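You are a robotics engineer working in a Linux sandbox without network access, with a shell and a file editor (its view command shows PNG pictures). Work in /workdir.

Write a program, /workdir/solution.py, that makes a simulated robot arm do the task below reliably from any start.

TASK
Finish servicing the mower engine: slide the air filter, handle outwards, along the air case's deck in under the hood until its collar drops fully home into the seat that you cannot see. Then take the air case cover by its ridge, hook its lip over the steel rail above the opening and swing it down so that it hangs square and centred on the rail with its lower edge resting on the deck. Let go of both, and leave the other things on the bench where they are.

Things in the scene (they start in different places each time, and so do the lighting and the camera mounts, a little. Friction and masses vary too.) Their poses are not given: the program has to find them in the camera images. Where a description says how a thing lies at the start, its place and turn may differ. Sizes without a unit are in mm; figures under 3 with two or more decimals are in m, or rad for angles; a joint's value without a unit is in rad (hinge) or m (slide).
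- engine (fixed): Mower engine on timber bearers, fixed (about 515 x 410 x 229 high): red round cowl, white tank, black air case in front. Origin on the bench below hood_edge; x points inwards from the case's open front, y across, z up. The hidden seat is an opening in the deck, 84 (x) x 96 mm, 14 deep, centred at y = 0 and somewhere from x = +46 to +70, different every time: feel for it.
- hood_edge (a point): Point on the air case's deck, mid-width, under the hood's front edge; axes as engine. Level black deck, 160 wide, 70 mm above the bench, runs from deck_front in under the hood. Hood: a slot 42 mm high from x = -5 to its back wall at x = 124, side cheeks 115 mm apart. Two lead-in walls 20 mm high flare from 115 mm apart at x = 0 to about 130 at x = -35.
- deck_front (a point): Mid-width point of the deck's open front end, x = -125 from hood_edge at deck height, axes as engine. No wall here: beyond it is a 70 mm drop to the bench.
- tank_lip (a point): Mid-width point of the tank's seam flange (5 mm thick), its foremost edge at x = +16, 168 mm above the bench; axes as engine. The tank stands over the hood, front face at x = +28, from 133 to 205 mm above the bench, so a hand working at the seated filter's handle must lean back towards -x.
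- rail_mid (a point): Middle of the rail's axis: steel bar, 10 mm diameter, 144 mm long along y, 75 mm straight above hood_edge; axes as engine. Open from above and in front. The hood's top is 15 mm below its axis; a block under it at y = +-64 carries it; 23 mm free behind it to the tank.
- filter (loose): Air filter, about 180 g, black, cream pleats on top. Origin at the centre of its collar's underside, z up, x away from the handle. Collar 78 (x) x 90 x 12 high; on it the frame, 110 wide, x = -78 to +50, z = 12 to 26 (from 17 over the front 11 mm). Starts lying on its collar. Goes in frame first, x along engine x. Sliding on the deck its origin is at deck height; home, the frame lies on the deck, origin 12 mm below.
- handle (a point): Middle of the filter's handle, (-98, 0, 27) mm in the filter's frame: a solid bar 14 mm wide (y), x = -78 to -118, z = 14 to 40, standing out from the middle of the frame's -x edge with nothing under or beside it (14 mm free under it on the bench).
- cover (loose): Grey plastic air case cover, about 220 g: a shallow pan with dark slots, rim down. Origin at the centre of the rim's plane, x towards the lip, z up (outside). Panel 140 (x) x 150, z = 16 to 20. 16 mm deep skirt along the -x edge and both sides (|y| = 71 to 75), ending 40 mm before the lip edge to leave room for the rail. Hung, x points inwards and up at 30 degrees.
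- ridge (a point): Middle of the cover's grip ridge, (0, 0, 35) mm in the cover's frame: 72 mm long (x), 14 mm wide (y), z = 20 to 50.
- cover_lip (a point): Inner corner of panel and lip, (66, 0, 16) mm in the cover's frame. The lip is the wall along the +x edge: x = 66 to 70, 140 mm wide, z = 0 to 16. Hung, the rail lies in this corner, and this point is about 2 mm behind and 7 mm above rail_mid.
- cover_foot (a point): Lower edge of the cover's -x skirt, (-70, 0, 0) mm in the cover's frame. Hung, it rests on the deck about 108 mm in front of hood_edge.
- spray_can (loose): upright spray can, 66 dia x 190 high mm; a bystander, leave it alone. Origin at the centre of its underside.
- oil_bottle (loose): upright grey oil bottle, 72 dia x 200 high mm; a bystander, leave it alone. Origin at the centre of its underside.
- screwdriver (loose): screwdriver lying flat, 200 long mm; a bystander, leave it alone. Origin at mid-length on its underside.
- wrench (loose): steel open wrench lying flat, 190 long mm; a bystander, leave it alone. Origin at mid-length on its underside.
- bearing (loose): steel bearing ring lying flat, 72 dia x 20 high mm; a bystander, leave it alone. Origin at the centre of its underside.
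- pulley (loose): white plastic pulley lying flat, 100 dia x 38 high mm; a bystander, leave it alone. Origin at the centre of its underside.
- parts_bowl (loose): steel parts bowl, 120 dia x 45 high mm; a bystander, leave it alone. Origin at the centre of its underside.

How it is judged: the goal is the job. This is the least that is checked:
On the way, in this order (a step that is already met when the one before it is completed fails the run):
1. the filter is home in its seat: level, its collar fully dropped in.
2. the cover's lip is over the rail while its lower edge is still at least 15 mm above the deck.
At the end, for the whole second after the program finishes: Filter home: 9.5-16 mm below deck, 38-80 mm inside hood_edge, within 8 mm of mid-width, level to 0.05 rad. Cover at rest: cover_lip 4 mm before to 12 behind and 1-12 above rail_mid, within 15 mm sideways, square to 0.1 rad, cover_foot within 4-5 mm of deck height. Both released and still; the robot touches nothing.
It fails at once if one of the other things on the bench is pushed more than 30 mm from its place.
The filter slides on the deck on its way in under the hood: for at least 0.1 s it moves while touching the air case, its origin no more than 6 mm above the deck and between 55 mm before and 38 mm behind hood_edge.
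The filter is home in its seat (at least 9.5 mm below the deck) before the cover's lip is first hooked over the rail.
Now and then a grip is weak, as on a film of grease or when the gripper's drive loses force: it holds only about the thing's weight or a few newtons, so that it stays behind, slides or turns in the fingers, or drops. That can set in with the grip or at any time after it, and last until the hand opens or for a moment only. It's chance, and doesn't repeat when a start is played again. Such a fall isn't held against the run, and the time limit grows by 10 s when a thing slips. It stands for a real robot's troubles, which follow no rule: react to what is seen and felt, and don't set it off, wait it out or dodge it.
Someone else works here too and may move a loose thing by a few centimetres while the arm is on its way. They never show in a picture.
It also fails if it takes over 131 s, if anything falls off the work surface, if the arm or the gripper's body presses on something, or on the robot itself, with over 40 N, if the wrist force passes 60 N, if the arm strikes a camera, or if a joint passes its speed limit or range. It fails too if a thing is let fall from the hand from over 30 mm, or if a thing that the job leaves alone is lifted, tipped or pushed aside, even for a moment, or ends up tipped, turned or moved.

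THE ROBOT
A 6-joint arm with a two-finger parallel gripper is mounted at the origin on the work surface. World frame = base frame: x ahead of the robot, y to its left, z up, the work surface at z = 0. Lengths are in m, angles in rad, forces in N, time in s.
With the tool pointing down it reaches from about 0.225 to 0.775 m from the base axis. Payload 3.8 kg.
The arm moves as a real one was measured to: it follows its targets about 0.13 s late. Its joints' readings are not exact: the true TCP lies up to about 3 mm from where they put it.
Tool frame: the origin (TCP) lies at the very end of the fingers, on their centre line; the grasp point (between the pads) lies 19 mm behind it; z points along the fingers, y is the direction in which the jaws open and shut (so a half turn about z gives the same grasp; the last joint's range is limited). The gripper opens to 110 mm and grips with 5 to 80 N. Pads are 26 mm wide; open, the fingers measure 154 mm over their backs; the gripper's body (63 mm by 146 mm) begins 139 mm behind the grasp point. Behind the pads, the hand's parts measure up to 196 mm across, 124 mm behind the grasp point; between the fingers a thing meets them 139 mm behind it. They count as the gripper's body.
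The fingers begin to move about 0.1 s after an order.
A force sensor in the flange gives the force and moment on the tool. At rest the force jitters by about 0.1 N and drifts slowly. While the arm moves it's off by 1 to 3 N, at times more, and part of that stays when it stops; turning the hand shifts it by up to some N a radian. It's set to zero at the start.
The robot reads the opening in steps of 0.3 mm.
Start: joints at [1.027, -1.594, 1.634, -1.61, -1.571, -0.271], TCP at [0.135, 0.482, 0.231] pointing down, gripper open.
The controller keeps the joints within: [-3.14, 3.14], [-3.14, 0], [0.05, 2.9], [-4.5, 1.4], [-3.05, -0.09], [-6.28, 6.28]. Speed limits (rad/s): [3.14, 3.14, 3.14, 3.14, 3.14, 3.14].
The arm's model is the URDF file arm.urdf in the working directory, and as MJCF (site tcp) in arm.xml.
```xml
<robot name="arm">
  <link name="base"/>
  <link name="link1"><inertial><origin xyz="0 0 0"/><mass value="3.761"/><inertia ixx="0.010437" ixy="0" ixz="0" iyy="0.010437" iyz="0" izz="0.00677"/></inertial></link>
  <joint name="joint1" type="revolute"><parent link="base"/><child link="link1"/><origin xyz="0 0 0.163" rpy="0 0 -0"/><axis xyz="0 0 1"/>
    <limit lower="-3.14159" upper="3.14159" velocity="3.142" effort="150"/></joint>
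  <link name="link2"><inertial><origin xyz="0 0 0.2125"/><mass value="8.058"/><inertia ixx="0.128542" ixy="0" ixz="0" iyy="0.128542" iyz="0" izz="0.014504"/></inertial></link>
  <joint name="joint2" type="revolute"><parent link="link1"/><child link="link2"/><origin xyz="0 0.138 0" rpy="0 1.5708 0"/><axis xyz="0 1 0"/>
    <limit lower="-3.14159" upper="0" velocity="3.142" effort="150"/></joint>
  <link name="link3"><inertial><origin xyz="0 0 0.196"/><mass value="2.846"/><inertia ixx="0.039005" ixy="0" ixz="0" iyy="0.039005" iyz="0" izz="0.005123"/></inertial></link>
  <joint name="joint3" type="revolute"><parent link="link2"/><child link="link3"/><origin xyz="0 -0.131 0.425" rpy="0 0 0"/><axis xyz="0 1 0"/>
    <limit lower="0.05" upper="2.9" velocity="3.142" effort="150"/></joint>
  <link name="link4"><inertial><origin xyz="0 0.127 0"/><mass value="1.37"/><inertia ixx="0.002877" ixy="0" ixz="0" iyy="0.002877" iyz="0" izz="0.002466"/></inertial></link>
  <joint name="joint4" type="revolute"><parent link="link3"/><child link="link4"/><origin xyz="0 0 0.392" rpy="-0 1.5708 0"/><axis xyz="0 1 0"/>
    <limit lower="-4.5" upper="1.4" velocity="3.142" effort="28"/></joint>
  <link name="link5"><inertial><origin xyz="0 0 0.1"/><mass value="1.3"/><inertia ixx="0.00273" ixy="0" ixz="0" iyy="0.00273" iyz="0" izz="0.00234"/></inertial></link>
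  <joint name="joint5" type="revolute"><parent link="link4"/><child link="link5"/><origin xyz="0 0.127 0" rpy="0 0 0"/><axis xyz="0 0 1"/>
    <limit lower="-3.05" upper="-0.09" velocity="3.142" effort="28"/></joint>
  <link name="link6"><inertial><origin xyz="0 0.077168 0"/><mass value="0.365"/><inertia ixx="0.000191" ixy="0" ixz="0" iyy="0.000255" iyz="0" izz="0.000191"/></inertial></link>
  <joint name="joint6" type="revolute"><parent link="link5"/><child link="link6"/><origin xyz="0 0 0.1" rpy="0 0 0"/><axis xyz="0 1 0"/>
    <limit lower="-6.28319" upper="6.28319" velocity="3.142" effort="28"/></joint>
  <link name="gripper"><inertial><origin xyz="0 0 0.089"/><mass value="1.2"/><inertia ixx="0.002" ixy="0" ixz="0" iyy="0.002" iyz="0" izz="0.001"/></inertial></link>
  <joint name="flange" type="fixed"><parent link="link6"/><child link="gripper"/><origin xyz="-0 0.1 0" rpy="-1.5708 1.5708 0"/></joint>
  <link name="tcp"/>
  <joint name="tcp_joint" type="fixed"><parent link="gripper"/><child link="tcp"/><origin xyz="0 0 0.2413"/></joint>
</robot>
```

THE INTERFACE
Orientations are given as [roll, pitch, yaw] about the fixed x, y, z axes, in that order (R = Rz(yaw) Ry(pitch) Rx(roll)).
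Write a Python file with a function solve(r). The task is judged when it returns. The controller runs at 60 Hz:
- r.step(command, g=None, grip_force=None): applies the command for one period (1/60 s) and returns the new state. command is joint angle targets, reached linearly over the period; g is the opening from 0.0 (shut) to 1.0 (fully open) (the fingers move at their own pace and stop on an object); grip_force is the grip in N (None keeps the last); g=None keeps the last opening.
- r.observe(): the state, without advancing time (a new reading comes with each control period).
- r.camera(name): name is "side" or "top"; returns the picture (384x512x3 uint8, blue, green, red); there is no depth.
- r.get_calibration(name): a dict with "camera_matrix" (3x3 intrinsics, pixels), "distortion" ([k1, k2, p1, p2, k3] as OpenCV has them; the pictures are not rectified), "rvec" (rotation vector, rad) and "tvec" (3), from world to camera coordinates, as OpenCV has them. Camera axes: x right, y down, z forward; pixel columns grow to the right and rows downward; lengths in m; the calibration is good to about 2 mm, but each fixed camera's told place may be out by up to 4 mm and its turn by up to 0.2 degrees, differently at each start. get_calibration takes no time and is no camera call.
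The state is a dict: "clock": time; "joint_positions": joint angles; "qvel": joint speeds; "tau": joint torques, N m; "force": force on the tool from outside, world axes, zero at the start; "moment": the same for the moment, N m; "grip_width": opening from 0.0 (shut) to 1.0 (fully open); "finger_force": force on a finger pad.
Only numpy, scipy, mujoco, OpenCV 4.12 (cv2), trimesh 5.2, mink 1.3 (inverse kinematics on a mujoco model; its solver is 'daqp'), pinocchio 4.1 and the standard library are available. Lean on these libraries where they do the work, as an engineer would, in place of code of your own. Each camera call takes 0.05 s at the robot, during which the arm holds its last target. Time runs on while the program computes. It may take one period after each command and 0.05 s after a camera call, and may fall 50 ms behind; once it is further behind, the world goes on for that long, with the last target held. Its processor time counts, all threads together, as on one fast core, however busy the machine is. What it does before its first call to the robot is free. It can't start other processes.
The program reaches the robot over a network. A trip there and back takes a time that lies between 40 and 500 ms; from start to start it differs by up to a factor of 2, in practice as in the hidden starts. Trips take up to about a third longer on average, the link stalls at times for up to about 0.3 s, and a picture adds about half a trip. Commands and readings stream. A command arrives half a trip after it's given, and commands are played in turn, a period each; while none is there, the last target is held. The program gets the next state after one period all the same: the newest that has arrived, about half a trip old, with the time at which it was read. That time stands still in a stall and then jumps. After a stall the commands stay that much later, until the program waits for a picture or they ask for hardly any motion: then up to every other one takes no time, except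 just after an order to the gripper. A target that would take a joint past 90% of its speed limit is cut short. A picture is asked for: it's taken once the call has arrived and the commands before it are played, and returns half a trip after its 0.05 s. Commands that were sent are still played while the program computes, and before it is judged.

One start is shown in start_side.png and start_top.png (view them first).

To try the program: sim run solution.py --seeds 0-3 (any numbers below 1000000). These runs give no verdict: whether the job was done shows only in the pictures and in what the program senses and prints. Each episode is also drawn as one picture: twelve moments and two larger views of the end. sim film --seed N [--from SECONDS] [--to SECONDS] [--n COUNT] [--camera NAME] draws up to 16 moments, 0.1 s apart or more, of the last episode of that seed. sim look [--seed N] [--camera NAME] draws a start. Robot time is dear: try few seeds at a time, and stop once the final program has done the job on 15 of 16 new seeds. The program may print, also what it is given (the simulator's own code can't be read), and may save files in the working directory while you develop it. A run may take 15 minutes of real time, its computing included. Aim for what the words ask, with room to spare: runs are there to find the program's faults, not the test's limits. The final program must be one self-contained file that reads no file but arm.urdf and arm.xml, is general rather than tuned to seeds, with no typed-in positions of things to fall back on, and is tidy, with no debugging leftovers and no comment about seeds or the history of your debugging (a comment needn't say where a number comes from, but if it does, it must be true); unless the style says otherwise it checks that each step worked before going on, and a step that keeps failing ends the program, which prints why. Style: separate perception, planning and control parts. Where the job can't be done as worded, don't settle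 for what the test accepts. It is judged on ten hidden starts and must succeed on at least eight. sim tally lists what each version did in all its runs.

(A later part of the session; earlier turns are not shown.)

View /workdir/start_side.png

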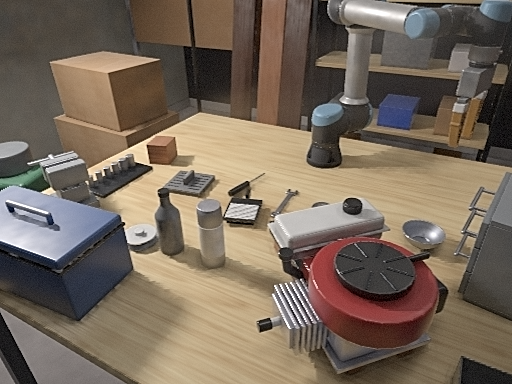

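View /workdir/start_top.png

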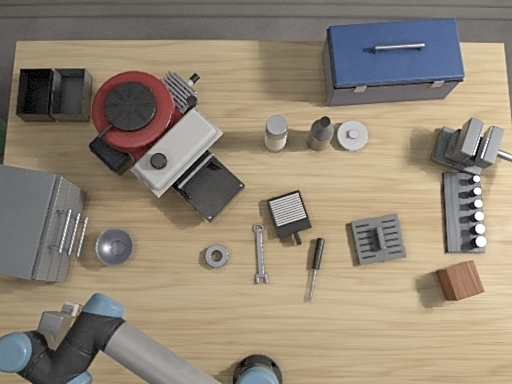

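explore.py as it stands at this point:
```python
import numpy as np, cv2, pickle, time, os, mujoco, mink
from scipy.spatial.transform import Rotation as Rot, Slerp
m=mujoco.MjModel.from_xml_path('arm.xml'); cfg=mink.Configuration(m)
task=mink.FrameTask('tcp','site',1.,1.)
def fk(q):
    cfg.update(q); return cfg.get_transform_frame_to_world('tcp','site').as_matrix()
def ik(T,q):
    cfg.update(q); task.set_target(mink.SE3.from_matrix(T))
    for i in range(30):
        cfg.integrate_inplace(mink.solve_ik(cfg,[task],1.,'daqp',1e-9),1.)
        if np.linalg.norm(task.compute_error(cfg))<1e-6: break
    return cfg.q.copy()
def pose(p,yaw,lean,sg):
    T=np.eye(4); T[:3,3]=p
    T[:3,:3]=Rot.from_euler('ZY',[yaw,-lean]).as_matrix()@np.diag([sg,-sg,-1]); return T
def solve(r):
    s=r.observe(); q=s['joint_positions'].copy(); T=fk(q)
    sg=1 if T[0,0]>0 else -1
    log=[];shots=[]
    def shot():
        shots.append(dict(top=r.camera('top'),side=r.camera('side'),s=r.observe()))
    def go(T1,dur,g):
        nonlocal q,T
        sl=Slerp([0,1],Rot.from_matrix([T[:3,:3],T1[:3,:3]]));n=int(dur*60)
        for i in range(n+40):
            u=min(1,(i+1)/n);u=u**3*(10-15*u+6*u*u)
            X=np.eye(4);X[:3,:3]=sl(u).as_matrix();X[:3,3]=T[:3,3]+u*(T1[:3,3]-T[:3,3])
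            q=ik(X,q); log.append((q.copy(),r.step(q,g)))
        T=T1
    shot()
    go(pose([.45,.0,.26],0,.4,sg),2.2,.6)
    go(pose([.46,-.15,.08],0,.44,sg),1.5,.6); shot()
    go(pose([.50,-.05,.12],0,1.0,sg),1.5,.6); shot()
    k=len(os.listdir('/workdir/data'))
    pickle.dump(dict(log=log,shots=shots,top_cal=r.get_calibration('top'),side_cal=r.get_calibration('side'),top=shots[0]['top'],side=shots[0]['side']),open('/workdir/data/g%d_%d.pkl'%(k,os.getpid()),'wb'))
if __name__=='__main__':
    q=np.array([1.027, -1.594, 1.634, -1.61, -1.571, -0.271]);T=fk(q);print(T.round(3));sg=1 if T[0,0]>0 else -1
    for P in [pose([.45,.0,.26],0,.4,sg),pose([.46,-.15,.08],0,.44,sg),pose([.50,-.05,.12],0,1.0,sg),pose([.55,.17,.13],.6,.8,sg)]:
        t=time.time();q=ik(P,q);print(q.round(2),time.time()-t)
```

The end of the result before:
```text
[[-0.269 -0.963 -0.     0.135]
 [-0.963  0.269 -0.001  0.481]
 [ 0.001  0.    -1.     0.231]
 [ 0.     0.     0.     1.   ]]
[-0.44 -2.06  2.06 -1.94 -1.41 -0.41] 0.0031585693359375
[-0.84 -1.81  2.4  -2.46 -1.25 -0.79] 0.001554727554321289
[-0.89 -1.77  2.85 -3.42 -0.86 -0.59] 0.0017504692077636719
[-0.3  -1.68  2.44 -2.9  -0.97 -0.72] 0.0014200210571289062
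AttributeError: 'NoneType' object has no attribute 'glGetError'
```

```bash
cd /workdir; sed -i 's/pose(\[.50,-.05,.12\],0,1.0,sg)/pose([.56,-.05,.14],0,.8,sg)/' explore.py; sim run explore.py --seeds 4-6; ls data pics | head -40
```

```text
seed 4: ran (11.97 s)
  peaks (forces smoothed over 0.04 s; joint_speed as a share of its limit): {'wrist_N': 1.18, 'joint_speed': 0.48}
seed 5: ran (10.78 s)
  peaks (forces smoothed over 0.04 s; joint_speed as a share of its limit): {'wrist_N': 3.17, 'joint_speed': 0.49}
seed 6: ran (11.41 s)
  peaks (forces smoothed over 0.04 s; joint_speed as a share of its limit): {'wrist_N': 1.05, 'joint_speed': 0.49}
seed 4 drawn, picture: /workdir/pics/film_5_4.png
seed 5 drawn, picture: /workdir/pics/film_5_5.png
seed 6 drawn, picture: /workdir/pics/film_5_6.png
3 run
data:
g0_921.pkl
g1_920.pkl
g2_2049.pkl
g3_2047.pkl
g4_2046.pkl

pics:
film_5_4.png
film_5_5.png
film_5_6.png
look_1.png
look_10.png
look_11.png
look_12.png
look_13.png
look_14.png
look_2.png
look_3.png
look_4.png
look_5.png
look_6.png
look_7.png
look_8.png
look_9.png
```

```bash
cd /workdir; cat > v.py <<'E'
import pickle,glob,cv2,numpy as np
from explore import fk
rows=[]
for f in sorted(glob.glob('data/g[234]*')):
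    d=pickle.load(open(f,'rb'));row=[]
    for sh in d['shots'][1:]:
        T=fk(sh['s']['joint_positions'])
        for n in('top','side'):
            c=d[n+'_cal'];P=lambda p:cv2.projectPoints(np.array([p],float),c['rvec'],c['tvec'],c['camera_matrix'],c['distortion'])[0].ravel()
            u,v=P(T[:3,3]-T[:3,2]*.06).astype(int)
            im=cv2.resize(sh[n][v-55:v+55,u-55:u+55],None,fx=4,fy=4,interpolation=cv2.INTER_CUBIC)
            for p in [(0,.033,0),(0,-.033,0),(0,0,0)]:
                a=(P((T@np.r_[p,1])[:3])-[u-55,v-55]+.5)*4;cv2.circle(im,tuple(a.astype(int)),2,(0,0,255),-1)
            row.append(im)
    rows.append(np.hstack(row))
    L=d['log'];F=np.array([np.r_[s['force'],s['moment']] for q,s in L]);print(F[::30].round(3))
    Q=np.array([q for q,s in L]);A=np.array([s['joint_positions'] for q,s in L])
    print('lag',np.argmin([np.abs(Q[:120,0]-A[k:120+k,0]).mean() for k in range(60)])/60, 'err',(fk(Q[-1])-fk(d['shots'][-1]['s']['joint_positions']))[:3,3])
cv2.imwrite('m.png',np.vstack(rows))
E
python v.py
```

View /workdir/m.png

View /workdir/pics/film_5_4.png

```text
[[ 5.700e-02 -1.570e-01 -8.300e-02  3.000e-03 -2.000e-03 -4.000e-03]
 [-1.480e-01 -3.770e-01  7.710e-01  4.700e-02  1.300e-02 -3.500e-02]
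 [ 2.930e-01  1.574e+00 -7.630e-01 -6.000e-03  2.450e-01 -1.800e-02]
 [ 1.246e+00 -1.093e+00  1.930e+00 -3.970e-01  4.120e-01 -1.080e-01]
 [ 1.712e+00 -2.514e+00  1.884e+00 -3.190e-01  7.270e-01 -1.010e-01]
 [ 9.950e-01 -1.892e+00  6.740e-01 -1.610e-01  8.970e-01 -5.600e-02]
 [ 6.020e-01 -1.975e+00  2.910e-01 -1.160e-01  9.500e-01 -6.000e-02]
 [ 1.286e+00 -1.474e+00  1.011e+00 -1.000e-02  8.850e-01  9.000e-03]
 [ 2.945e+00 -1.484e+00  3.520e-01 -9.700e-02  9.330e-01 -1.000e-03]
 [ 2.217e+00 -2.353e+00  1.326e+00 -2.380e-01  1.031e+00 -9.200e-02]
 [ 1.725e+00 -2.094e+00 -3.510e-01 -1.200e-01  1.024e+00 -3.500e-02]
 [ 1.285e+00 -2.224e+00 -2.850e-01 -1.450e-01  1.077e+00 -6.600e-02]
 [-3.050e-01 -3.025e+00  1.280e+00 -1.390e-01  1.366e+00 -1.290e-01]
 [-1.117e+00 -1.791e+00 -4.860e-01 -1.100e-02  1.829e+00 -1.320e-01]
 [-1.709e+00 -1.719e+00 -8.600e-02 -5.300e-02  1.924e+00 -1.740e-01]]
lag 0.36666666666666664 err [-1.03078344e-06  8.07524494e-06  3.56178547e-08]
[[ 1.420e-01  3.860e-01  2.110e-01  7.000e-03 -7.000e-03  0.000e+00]
 [ 2.290e-01  2.830e-01  1.570e-01 -2.000e-03  2.000e-03 -2.000e-03]
 [-1.588e+00  1.315e+00  4.090e-01  1.640e-01  1.390e-01  1.600e-02]
 [ 1.110e+00 -8.850e-01  6.200e-02 -1.060e-01  3.110e-01 -2.800e-02]
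 [ 4.130e+00 -4.889e+00  3.471e+00 -2.510e-01  5.910e-01 -2.200e-01]
 [ 3.962e+00 -5.751e+00  2.003e+00 -1.860e-01  7.750e-01 -3.190e-01]
 [ 2.767e+00 -5.398e+00  1.949e+00 -6.300e-02  8.980e-01 -2.620e-01]
 [ 3.237e+00 -4.761e+00  3.883e+00  4.400e-02  8.320e-01 -2.230e-01]
 [ 3.721e+00 -4.308e+00  2.475e+00 -2.100e-02  9.240e-01 -2.360e-01]
 [ 2.536e+00 -5.127e+00  1.603e+00 -8.800e-02  1.006e+00 -2.720e-01]
 [ 3.427e+00 -5.811e+00  2.993e+00 -2.600e-02  9.450e-01 -2.920e-01]
 [ 3.334e+00 -5.647e+00  3.278e+00 -3.900e-02  9.580e-01 -2.820e-01]
 [ 2.820e+00 -6.446e+00  3.653e+00 -4.200e-02  1.191e+00 -3.060e-01]
 [ 2.771e+00 -4.868e+00  4.344e+00  1.260e-01  1.514e+00 -2.290e-01]
 [ 2.542e+00 -5.029e+00  4.681e+00  9.900e-02  1.686e+00 -2.510e-01]]
lag 0.6333333333333333 err [-1.63082520e-06  1.35522897e-06  3.56331145e-08]
[[-2.270e-01  6.700e-02  4.300e-02 -6.000e-03 -4.000e-03 -6.000e-03]
 [ 6.800e-02  1.130e-01 -2.590e-01  3.500e-02  2.000e-02  1.000e-03]
 [ 1.035e+00  2.517e+00  3.840e-01  1.450e-01  1.390e-01 -4.000e-03]
 [-5.660e-01  2.218e+00 -4.880e-01 -5.600e-02  4.790e-01  4.500e-02]
 [ 5.180e-01  5.329e+00 -2.052e+00 -1.210e-01  8.230e-01  3.600e-02]
 [ 1.909e+00  4.839e+00 -1.272e+00  2.400e-02  9.610e-01  7.400e-02]
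 [ 4.550e-01  6.764e+00 -1.550e+00  1.530e-01  1.039e+00  1.320e-01]
 [ 5.340e-01  6.948e+00 -1.727e+00  1.620e-01  1.023e+00  1.410e-01]
 [ 3.890e-01  6.502e+00 -1.686e+00  1.850e-01  1.045e+00  1.610e-01]
 [ 1.004e+00  4.815e+00 -3.119e+00  4.600e-02  1.141e+00  8.800e-02]
 [ 2.960e-01  5.777e+00 -1.442e+00  1.100e-01  1.140e+00  1.140e-01]
 [ 3.780e-01  6.100e+00 -1.235e+00  1.040e-01  1.147e+00  1.260e-01]
 [ 1.950e-01  4.026e+00 -2.607e+00  3.200e-02  1.371e+00  8.600e-02]
 [ 8.520e-01  4.800e+00 -3.288e+00  9.100e-02  1.736e+00  1.480e-01]
 [ 1.000e-01  6.106e+00 -2.761e+00  7.100e-02  1.940e+00  1.810e-01]]
lag 0.5166666666666667 err [ 4.53433143e-06 -1.18198223e-05  5.17664478e-06]
```

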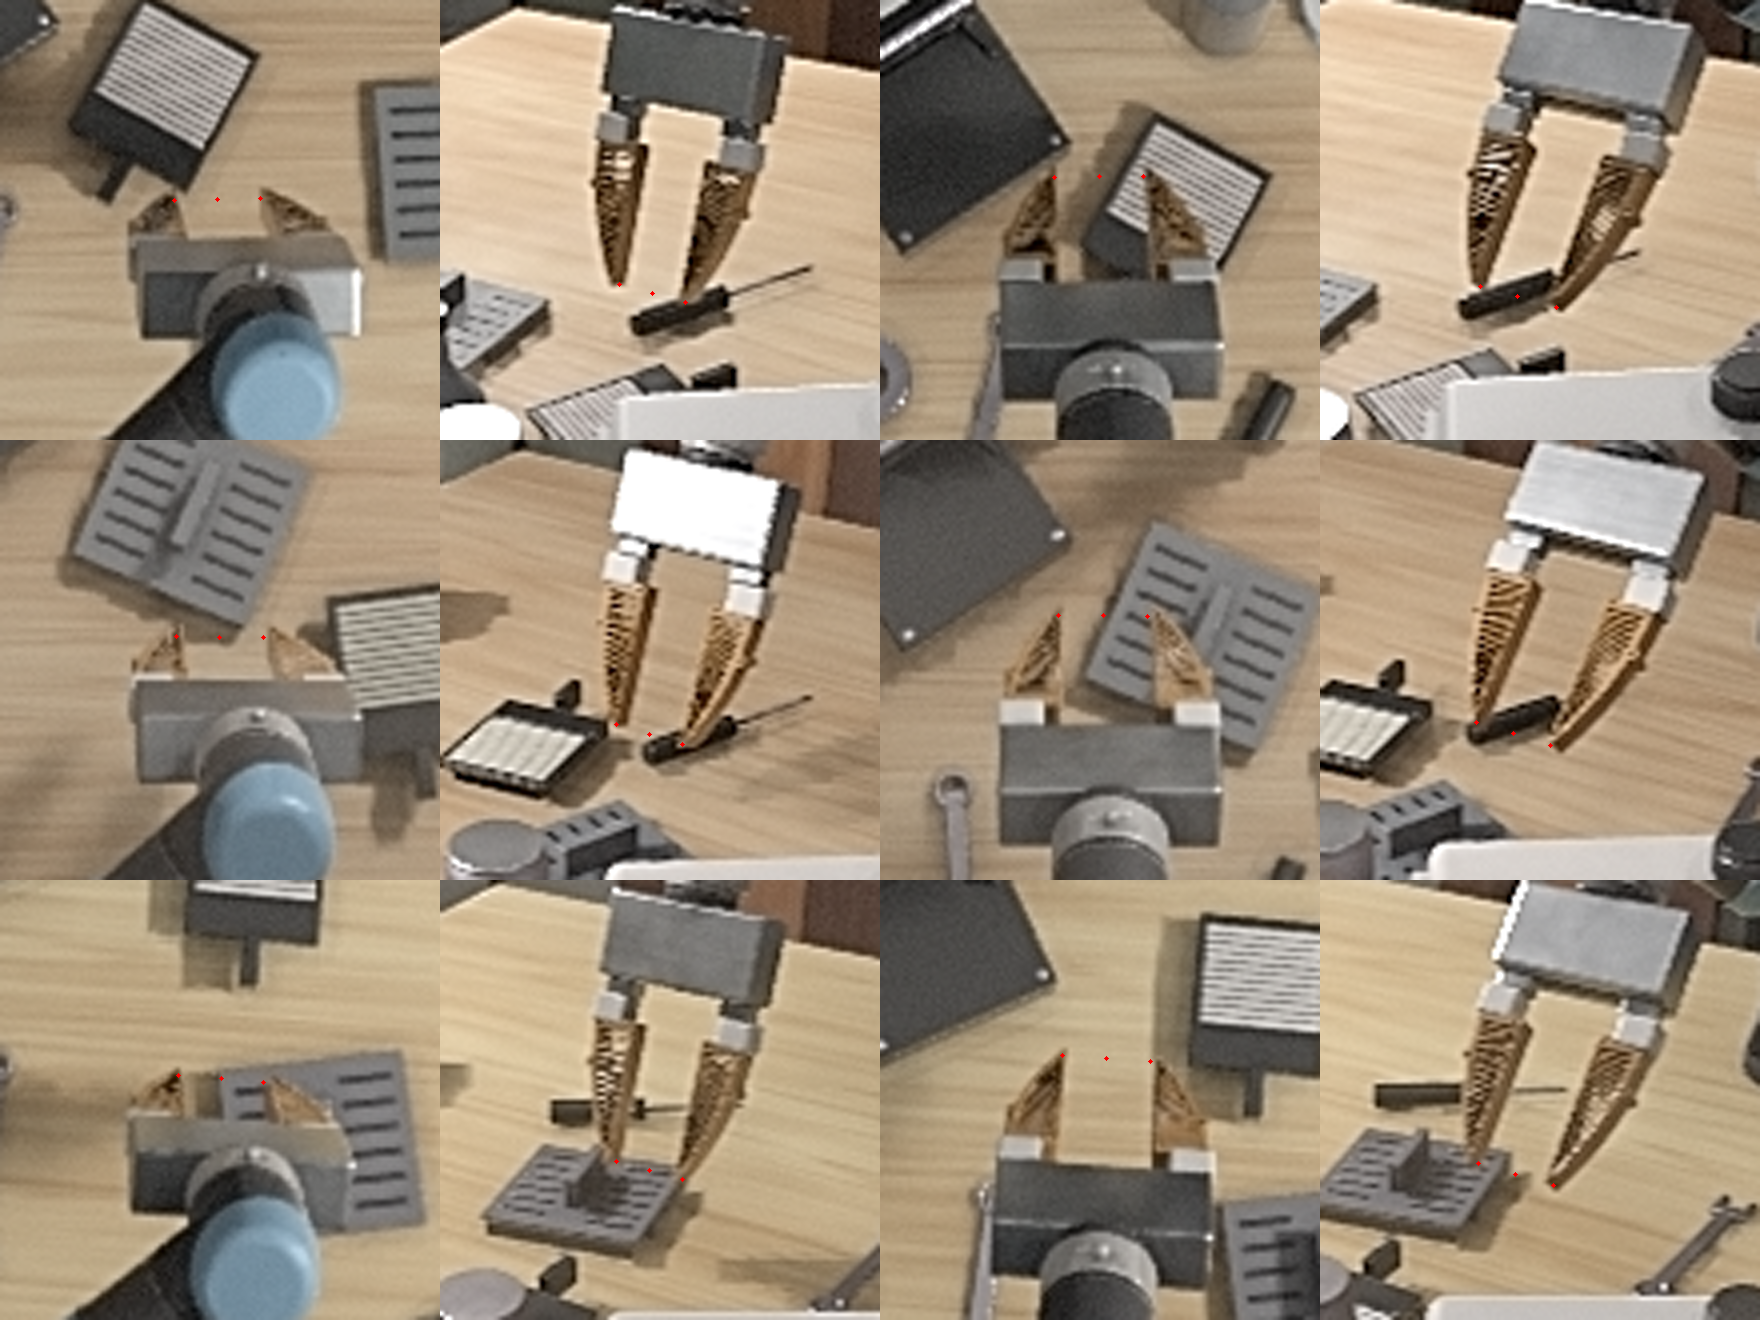

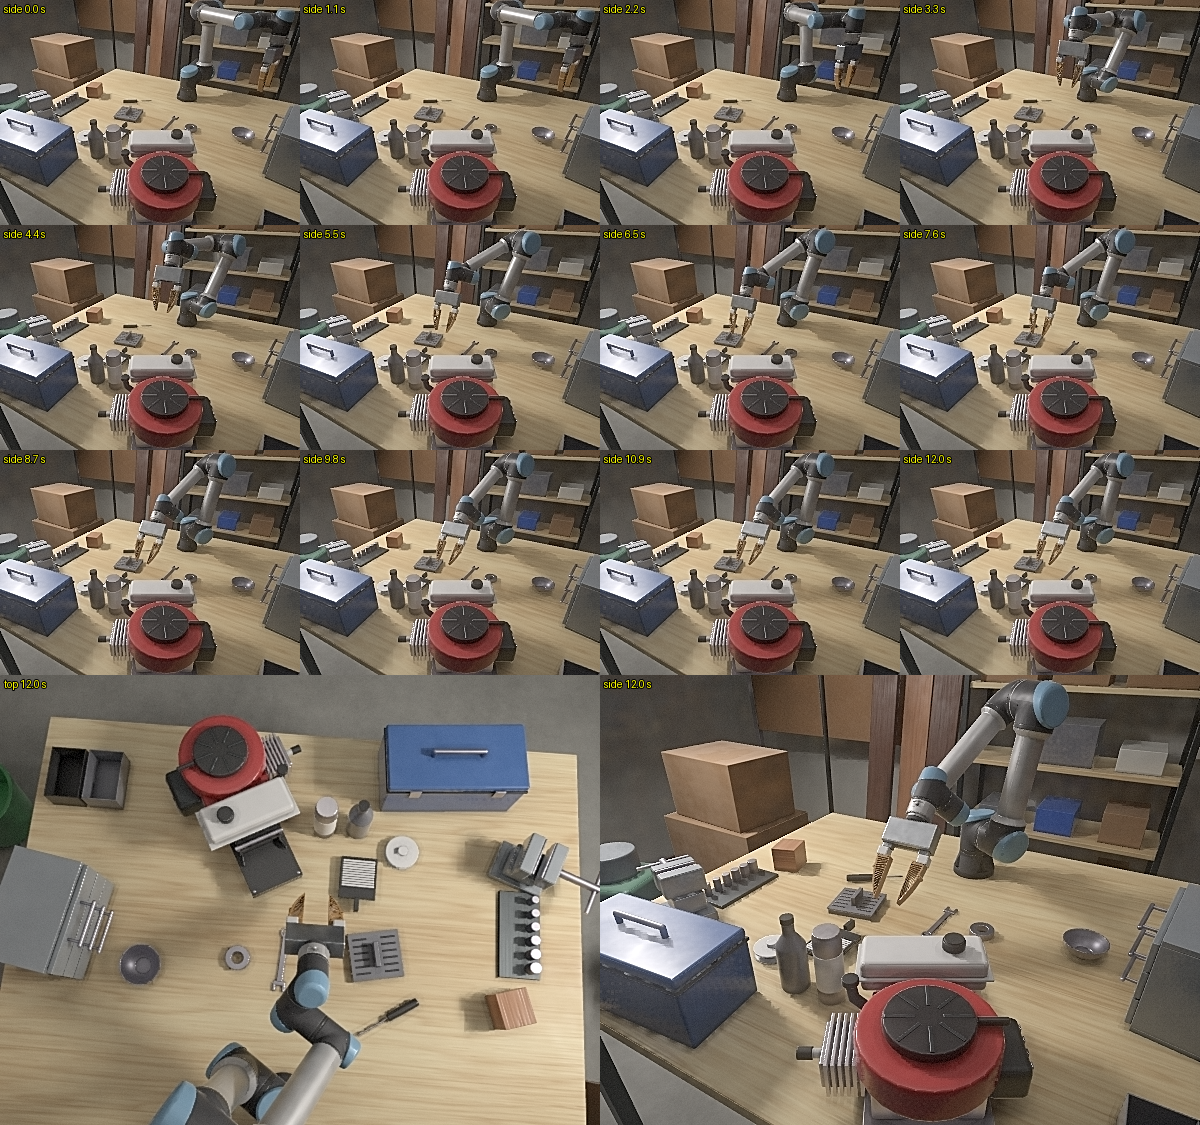

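```bash
cd /workdir; cat > v.py <<'E'
import pickle,glob,cv2,numpy as np
from scipy.optimize import minimize
rows=[]
for f in sorted(glob.glob('data/g*')):
    d=pickle.load(open(f,'rb'));c=d['top_cal']
    X,Y=np.meshgrid(np.arange(.75,.30,-.001),np.arange(.40,-.48,-.001),indexing='ij')
    uv=cv2.projectPoints(np.c_[X.ravel(),Y.ravel(),np.full(X.size,.025)],c['rvec'],c['tvec'],c['camera_matrix'],c['distortion'])[0].reshape(*X.shape,2).astype('f')
    rows.append(cv2.remap(d['top'],uv,None,cv2.INTER_CUBIC))
rows.append(rows[0]*0)
cv2.imwrite('m.png',np.vstack([np.hstack(rows[i:i+2]) for i in (0,2,4)]))
E
python v.py
```

View /workdir/m.png

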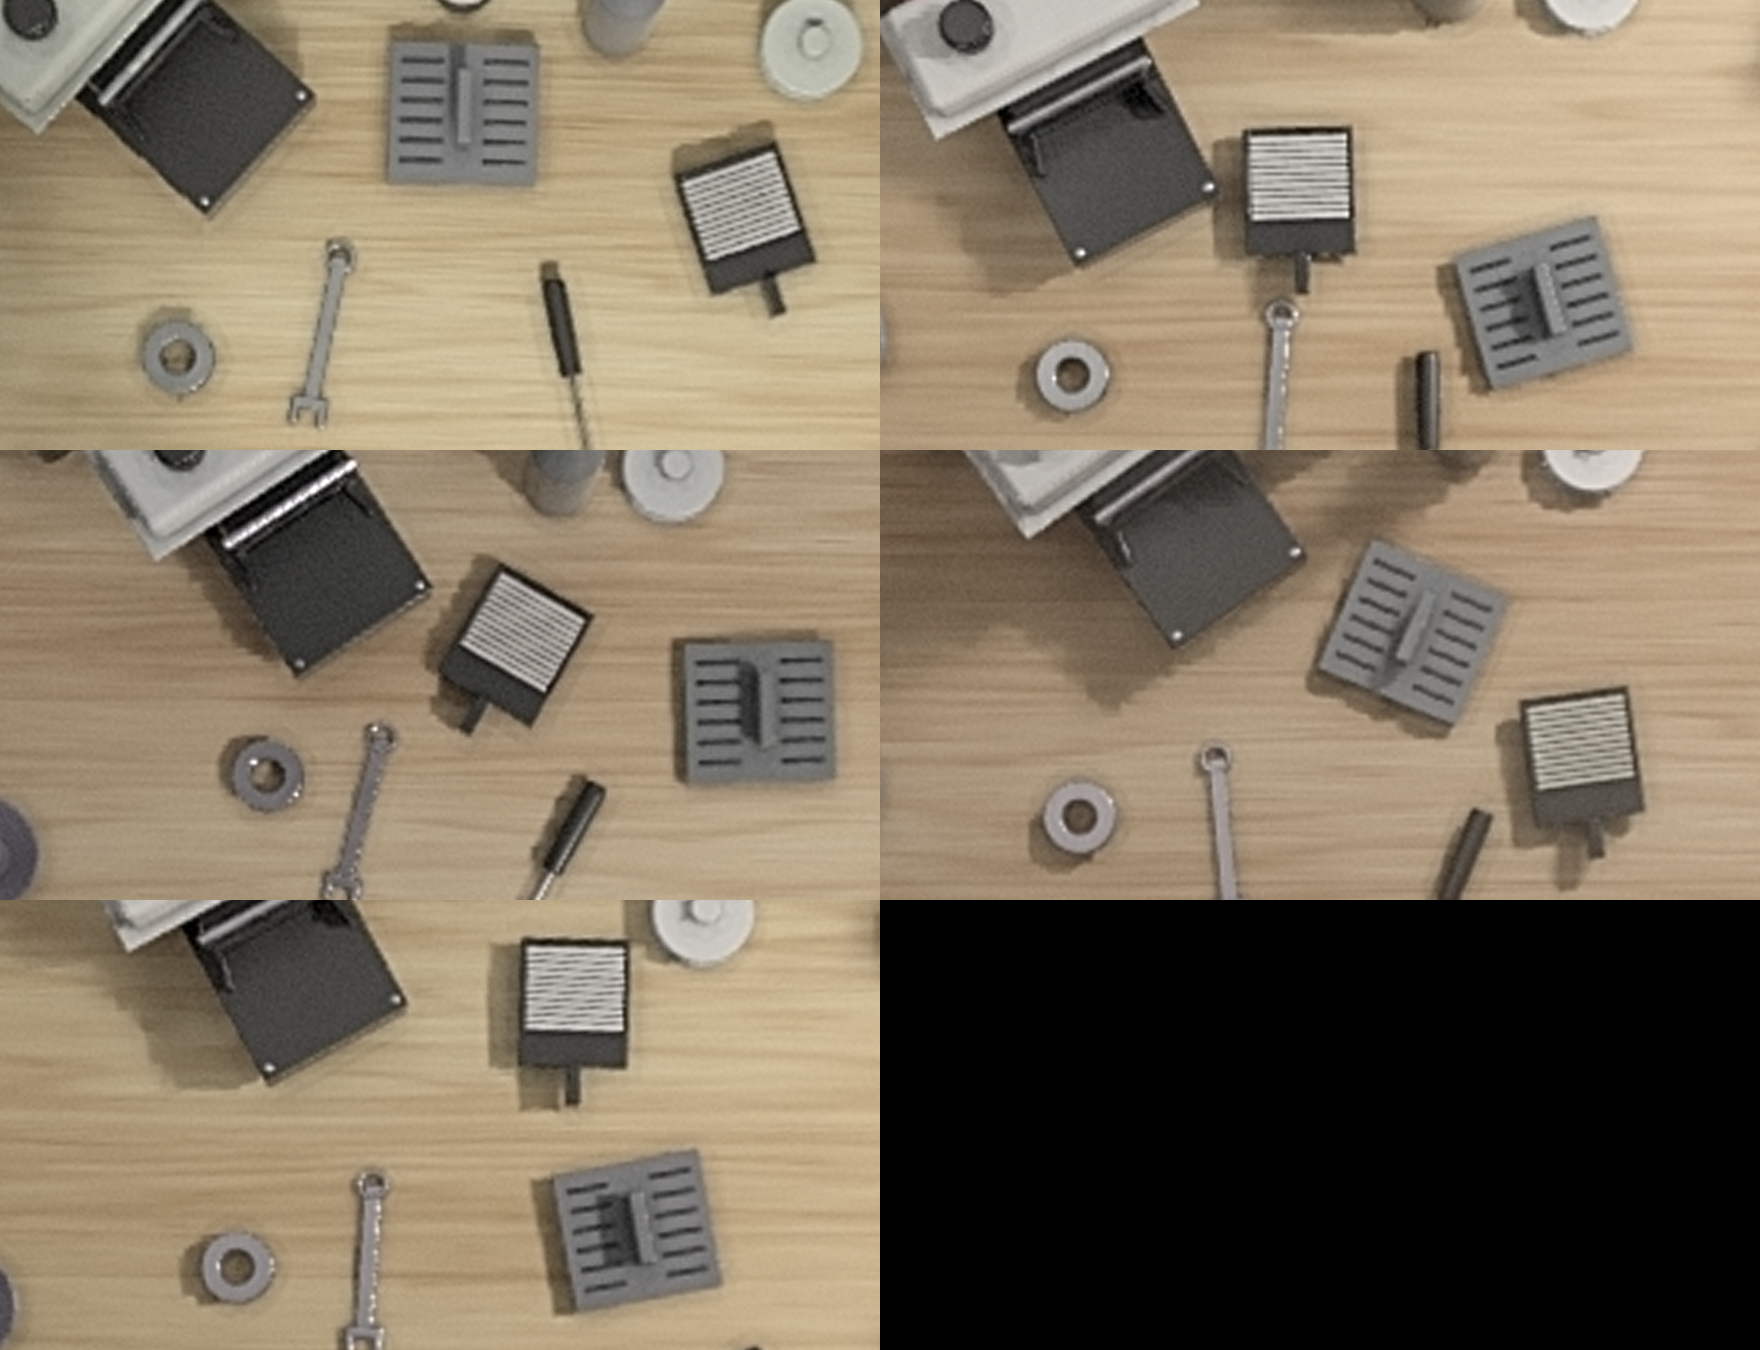

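```bash
cd /workdir; cat > per0.py <<'E'
import pickle,glob,cv2,numpy as np
from scipy.optimize import minimize
from scipy.spatial.transform import Rotation as Rot
def proj(c,P): return cv2.projectPoints(P.reshape(-1,3).astype(float),c['rvec'],c['tvec'],c['camera_matrix'],c['distortion'])[0].reshape(*P.shape[:-1],2).astype('f')
def T(p): 
    M=np.eye(4);M[:3,:3]=Rot.from_euler('z',p[2]).as_matrix();M[:2,3]=p[:2];return M
def ap(M,P): return P@M[:3,:3].T+M[:3,3]
def edge(a,b,z,n,h=2.5):
    a,b,n=map(np.array,(a,b,n));k=int(np.linalg.norm(b-a)/4)+1
    p=a+(b-a)*((np.arange(k)+.5)/k)[:,None]
    return np.stack([np.c_[p+h*n,np.full(k,z)],np.c_[p-h*n,np.full(k,z)]],1)/1000
def rect(x0,x1,y,z,s,h): return np.vstack([edge((x0,-y),(x0,y),z,(-s,0),h),edge((x1,-y),(x1,y),z,(s,0),h),edge((x0,y),(x1,y),z,(0,s),h),edge((x0,-y),(x1,-y),z,(0,-s),h)])
M=dict(filter=lambda h:np.vstack([rect(-78,50,55,19,1,h),edge((-118,7),(-80,7),27,(0,1),h),edge((-118,-7),(-80,-7),27,(0,-1),h)]),
 cover=lambda h:rect(-70,70,75,10,1,h),
 engine=lambda h:np.vstack([edge((-125,-80),(-125,80),70,(-1,0),h),edge((-125,80),(-30,80),70,(0,1),h),edge((-125,-80),(-30,-80),70,(0,-1),h),edge((16,-65),(16,65),168,(1,0),h),edge((-3,-65),(-3,65),145,(1,0),3),edge((3,-65),(3,65),145,(-1,0),3)]))
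G=dict(engine=[(140,80,.75),(1078,110,.45),(280,540,.55),(1155,530,.55),(250,940,.45)],
 filter=[(738,205,.35),(1299,178,0),(525,630,-.55),(1576,740,.1),(575,988,0)],
 cover=[(463,112,0),(1543,303,.3),(760,710,0),(1415,635,-.4),(637,1230,.17)])
out=[]
for name,zs,box in(('filter',(26,),(-130,70,80)),('cover',(20,),(-100,100,100)),('engine',(70,168,200),(-150,420,200))):
  acc={z:[] for z in zs};sides=[]
  for i,f in enumerate(sorted(glob.glob('data/g*'))[:5]):
    d=pickle.load(open(f,'rb'));c=d['top_cal'];im=d['top'].astype('f')
    ch=im.mean(2)/150 if name!='cover' else 3*(im[...,2]-im[...,0])/(im[...,2]+im[...,0])
    u,v,yaw=G[name][i];p=np.array([.75-(v%450)/1000,.4-(u%880)/1000,yaw])
    if name=='engine':
        s=[((302,96),(205,202)),((1210,187),(1080,253)),((420,586),(300,663)),((1297,552),(1177,635)),((396,999),(269,1068))][i]
        s=np.array([[.75-(v%450)/1000,.4-(u%880)/1000] for u,v in s]);cam=-cv2.Rodrigues(c['rvec'])[0].T@c['tvec'];s=cam[:2]+(s-cam[:2])*(cam[2]-.07)/(cam[2]-.025)
        e=s[1]-s[0];yaw=np.arctan2(-e[0],e[1]);p=np.r_[s.mean(0)+.116*np.array([np.cos(yaw),np.sin(yaw)]),yaw]
    for h in(8,4,2.5) if name!='engine' else (2.5,):
        P=M[name](h)
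        def cost(p):
            s=cv2.remap(cv2.GaussianBlur(ch,None,.6),proj(c,ap(T(p),P)),None,cv2.INTER_CUBIC);return -np.tanh((s[:,0]-s[:,1])/.7).mean()
        r=minimize(cost,p,method='Nelder-Mead',options=dict(initial_simplex=p+np.vstack([np.zeros(3),np.diag([.003,.003,.03])]),xatol=1e-5));p=r.x
    print(name,p.round(4),round(r.fun,3))
    k=4 if name!='engine' else 1.5
    for z in zs:
        X,Y=np.meshgrid(np.arange(box[1],box[0],-1/k),np.arange(box[2],-box[2],-1/k),indexing='ij')
        acc[z].append(cv2.remap(im,proj(c,ap(T(p),np.stack([X,Y,X*0+z],-1)/1000)),None,cv2.INTER_CUBIC))
    if name!='engine':
        u,v=proj(d['side_cal'],np.r_[p[:2],.02][None])[0].astype(int)
        out.append(cv2.resize(d['side'][v-28:v+28,u-36:u+36],None,fx=5,fy=5,interpolation=cv2.INTER_CUBIC))
  ims=[]
  for z in zs:
    a=np.clip(np.mean(acc[z],0),0,255).astype('u1');np.save('avg_%s%d.npy'%(name,z),a);st=20 if k==4 else 50
    for x in range(-400,450,st):
        cv2.putText(a,str(x),(0,int((box[1]-x)*k)),0,.4,(0,0,255));cv2.putText(a,str(x),(int((box[2]-x)*k),10),0,.4,(0,0,255))
        for y in range(-200,201,st): cv2.circle(a,(int((box[2]-y)*k),int((box[1]-x)*k)),1,(0,0,255),-1)
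    ims.append(a)
  cv2.imwrite(name+'.png',np.hstack(ims))
cv2.imwrite('m.png',np.vstack([np.hstack(out[:5]),np.hstack(out[5:])]))
cv2.imwrite('fc.png',np.hstack([cv2.imread('filter.png'),cv2.imread('cover.png')]))
E
python per0.py
```

View /workdir/fc.png

View /workdir/engine.png

View /workdir/m.png

```text
filter [ 0.5464 -0.3407  0.3207] -0.475
filter [ 0.5743 -0.0177  0.0292] -0.369
filter [ 0.5694 -0.1222 -0.5223] -0.347
filter [ 0.4584 -0.3005  0.135 ] -0.285
filter [ 0.6627 -0.1743 -0.02  ] -0.447
cover [ 0.6424 -0.0638 -0.0109] -0.239
cover [ 0.4494 -0.2647  0.2822] -0.26
cover [ 0.4914 -0.3611  0.0323] -0.273
cover [ 0.5708 -0.1329 -0.4012] -0.277
cover [ 0.4242 -0.2369  0.1937] -0.232
engine [0.6694 0.2277 0.8296] -0.594
engine [0.6244 0.1857 0.4759] -0.513
engine [0.6622 0.1026 0.577 ] -0.594
engine [0.69   0.1111 0.6154] -0.418
engine [0.707  0.1213 0.4962] -0.542
/workdir/per0.py:24: RuntimeWarning: invalid value encountered in divide
  ch=im.mean(2)/150 if name!='cover' else 3*(im[...,2]-im[...,0])/(im[...,2]+im[...,0])
```

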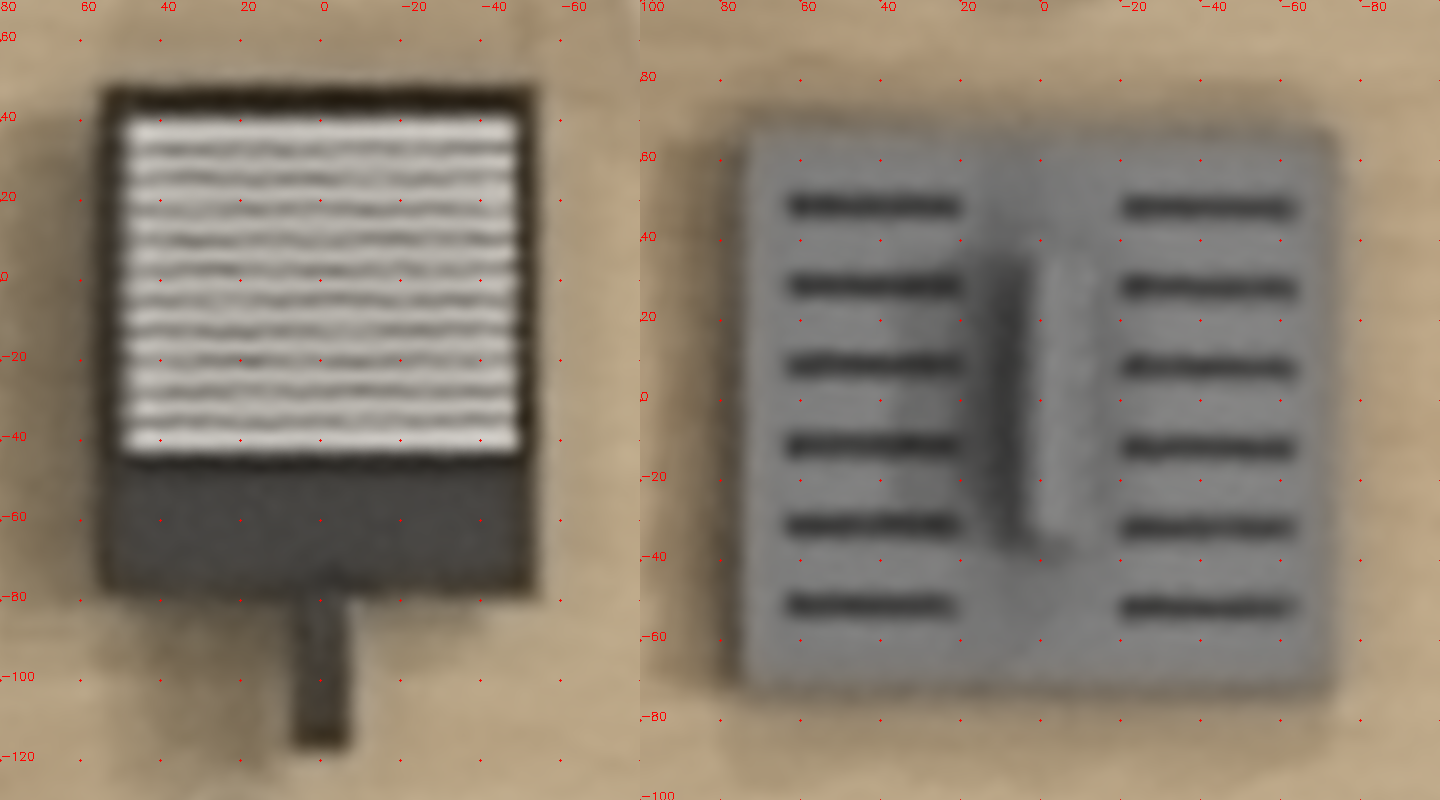

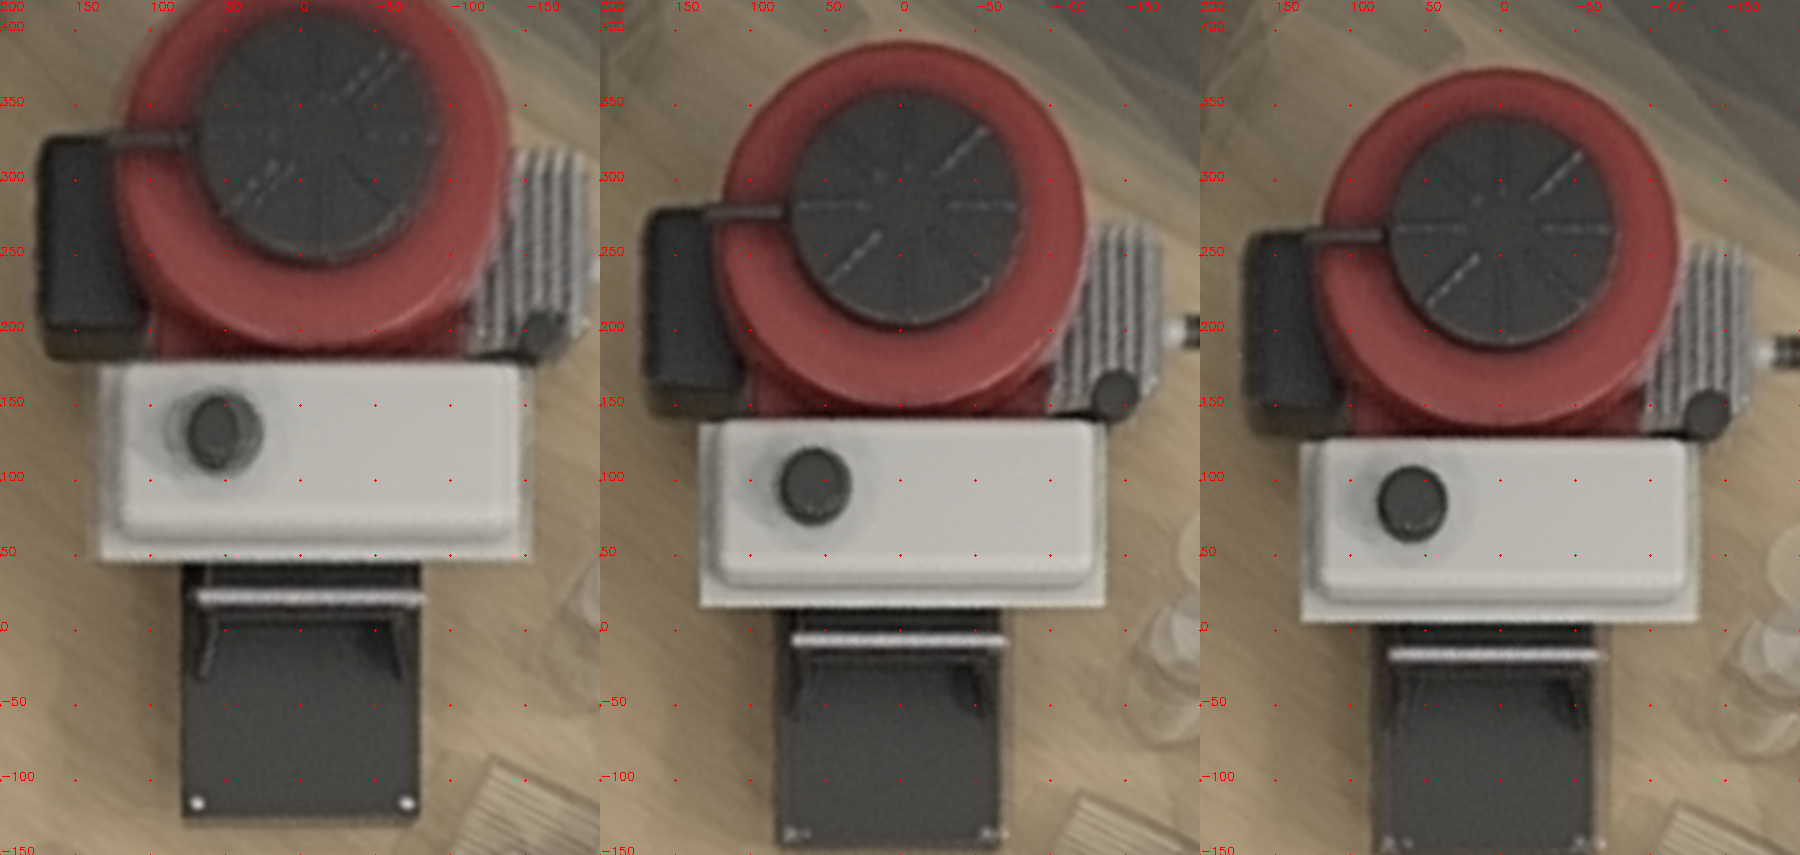

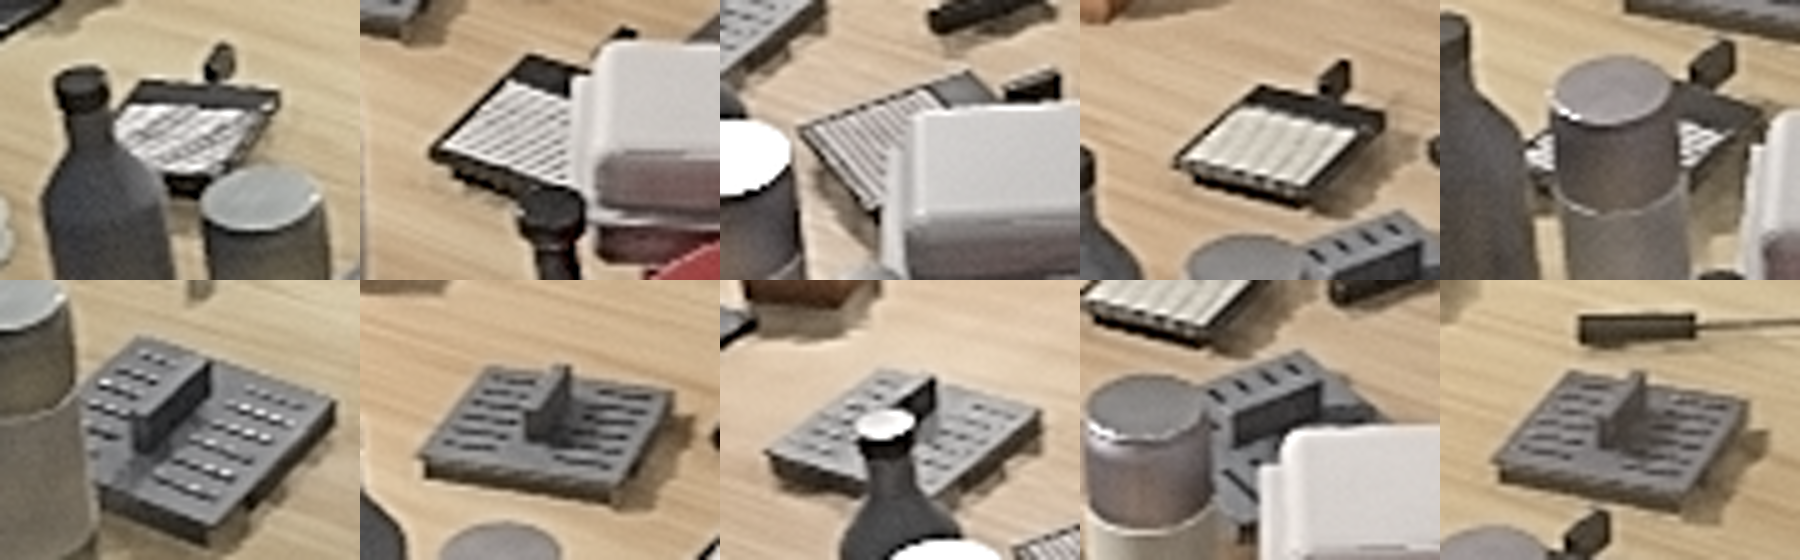

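```bash
cd /workdir; python -c "import matplotlib; print(matplotlib.__version__)"; cat > v.py <<'E'
import pickle,glob,cv2,numpy as np
from explore import fk
np.set_printoptions(precision=3,suppress=True,linewidth=150)
for f in sorted(glob.glob('data/g[234]*')):
    d=pickle.load(open(f,'rb'));L=d['log']
    R=np.array([fk(s['joint_positions'])[:3,:3] for q,s in L]);F=np.array([s['force'] for q,s in L]);M=np.array([s['moment'] for q,s in L])
    z=R[:,:,2]
    A=np.stack([np.cross(z,[0,0,-1.]),np.cross(z,F)],-1).reshape(-1,2)
    c=np.linalg.lstsq(A,M.ravel(),rcond=None)[0];res=(M.ravel()-A@c).reshape(-1,3);print(c,res.std(0))
    print(np.c_[F,res][150:290:6])
    print(np.diff([s['clock'] for q,s in L]).round(3)[::1].max())
E
python v.py
```

```text
[2.595 0.069] [0.066 0.045 0.033]
[[ 0.995 -1.892  0.674 -0.04  -0.03  -0.005]
 [ 1.096 -1.704  0.588 -0.023 -0.01  -0.002]
 [ 0.752 -2.043  0.355  0.013 -0.007 -0.001]
 [ 0.956 -2.237  0.522  0.035  0.012  0.005]
 [ 0.929 -2.162  0.204  0.021  0.014  0.003]
 [ 0.602 -1.975  0.291  0.01  -0.015 -0.007]
 [ 0.775 -1.938  0.484  0.016  0.006  0.001]
 [ 0.566 -2.268  0.355  0.027 -0.016  0.   ]
 [ 0.34  -1.768  0.667  0.017 -0.016 -0.015]
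 [ 1.862 -1.958  2.245  0.037  0.032  0.033]
 [ 1.286 -1.474  1.011  0.084 -0.021  0.048]
 [ 2.121  0.514  2.119 -0.035  0.033  0.03 ]
 [ 1.961 -0.464  2.637  0.006  0.048  0.033]
 [ 1.675  1.082  2.346 -0.083  0.024  0.008]
 [ 0.045 -1.694  1.626  0.012 -0.085  0.021]
 [ 2.945 -1.484  0.352 -0.003  0.073  0.041]
 [ 0.788  0.14   1.2   -0.126  0.012 -0.038]
 [-0.19  -0.504 -0.158 -0.11  -0.072 -0.022]
 [ 0.562 -0.864  0.023 -0.107 -0.033 -0.012]
 [ 0.789 -0.718 -0.171 -0.127 -0.01  -0.017]
 [ 2.217 -2.353  1.326 -0.089  0.109 -0.023]
 [ 1.176 -2.594  1.183 -0.072  0.007 -0.002]
 [ 1.773 -1.545  0.278 -0.058  0.03   0.002]
 [ 1.929 -1.523  0.049 -0.012  0.04   0.014]]
0.792
[2.538 0.029] [0.072 0.032 0.087]
[[ 3.962 -5.751  2.003 -0.013 -0.058 -0.255]
 [ 3.496 -5.552  2.146 -0.008 -0.03  -0.246]
 [ 3.919 -6.106  1.553  0.052 -0.031 -0.229]
 [ 2.97  -5.774  1.918  0.074  0.003 -0.213]
 [ 3.144 -5.538  2.221  0.081  0.017 -0.196]
 [ 2.767 -5.398  1.949  0.081  0.005 -0.201]
 [ 2.837 -5.653  1.927  0.086  0.016 -0.203]
 [ 2.832 -5.77   1.965  0.101  0.007 -0.192]
 [ 3.015 -5.69   2.393  0.108  0.01  -0.182]
 [ 3.729 -5.119  2.728  0.14  -0.011 -0.186]
 [ 3.237 -4.761  3.883  0.171 -0.03  -0.17 ]
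 [ 3.422 -4.426  4.051  0.18  -0.058 -0.195]
 [ 2.289 -5.518  4.113  0.213 -0.058 -0.152]
 [ 2.334 -4.621  3.714  0.183 -0.045 -0.153]
 [ 2.73  -4.568  3.882  0.157 -0.042 -0.178]
 [ 3.721 -4.308  2.475  0.092  0.022 -0.186]
 [ 3.793 -5.185  3.524  0.111  0.013 -0.201]
 [ 3.897 -5.148  3.107  0.078  0.03  -0.217]
 [ 4.722 -6.815  0.421  0.065  0.057 -0.222]
 [ 3.028 -6.836  1.749  0.064  0.022 -0.244]
 [ 2.536 -5.127  1.603  0.047  0.018 -0.21 ]
 [ 3.79  -5.711  2.278  0.044  0.018 -0.241]
 [ 2.858 -5.583  3.094  0.084  0.021 -0.217]
 [ 3.515 -6.185  2.89   0.12   0.005 -0.221]]
0.992
[2.634 0.026] [0.066 0.034 0.03 ]
[[ 1.909  4.839 -1.272 -0.082 -0.02   0.026]
 [ 0.686  5.974 -1.106 -0.06  -0.02   0.04 ]
 [ 0.7    6.494 -1.9   -0.031 -0.014  0.061]
 [ 0.531  6.637 -1.652 -0.009  0.001  0.063]
 [ 0.213  6.983 -1.465 -0.02   0.     0.061]
 [ 0.455  6.764 -1.55  -0.008  0.008  0.064]
 [ 0.455  6.764 -1.55  -0.008  0.008  0.064]
 [ 0.254  6.783 -1.306 -0.019 -0.002  0.064]
 [ 0.622  6.528 -1.567 -0.006  0.006  0.064]
 [ 0.374  6.844 -1.268 -0.016  0.009  0.062]
 [ 0.534  6.948 -1.727 -0.003 -0.008  0.071]
 [ 0.113  7.294 -1.264  0.034 -0.022  0.09 ]
 [ 0.771  7.197 -0.899  0.052 -0.027  0.095]
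 [ 0.398  5.598  0.597  0.073 -0.025  0.092]
 [ 0.522  7.027 -0.205  0.056 -0.029  0.091]
 [ 0.389  6.502 -1.686  0.031 -0.012  0.094]
 [-0.211  8.032 -1.391 -0.017 -0.021  0.066]
 [ 0.419  8.047 -1.175 -0.035 -0.011  0.05 ]
 [ 0.287  6.472 -1.054 -0.039  0.004  0.05 ]
 [-0.966  6.687 -1.568 -0.06  -0.019  0.051]
 [ 1.004  4.815 -3.119 -0.067  0.031  0.036]
 [ 0.962  5.56  -2.316 -0.097  0.055  0.03 ]
 [ 0.728  5.999 -1.665 -0.086  0.057  0.029]
 [ 0.322  5.777 -2.058 -0.087  0.035  0.038]]
1.183
Traceback (most recent call last):
  File "<string>", line 1, in <module>
    import matplotlib; print(matplotlib.__version__)
    ^^^^^^^^^^^^^^^^^
ModuleNotFoundError: No module named 'matplotlib'
```

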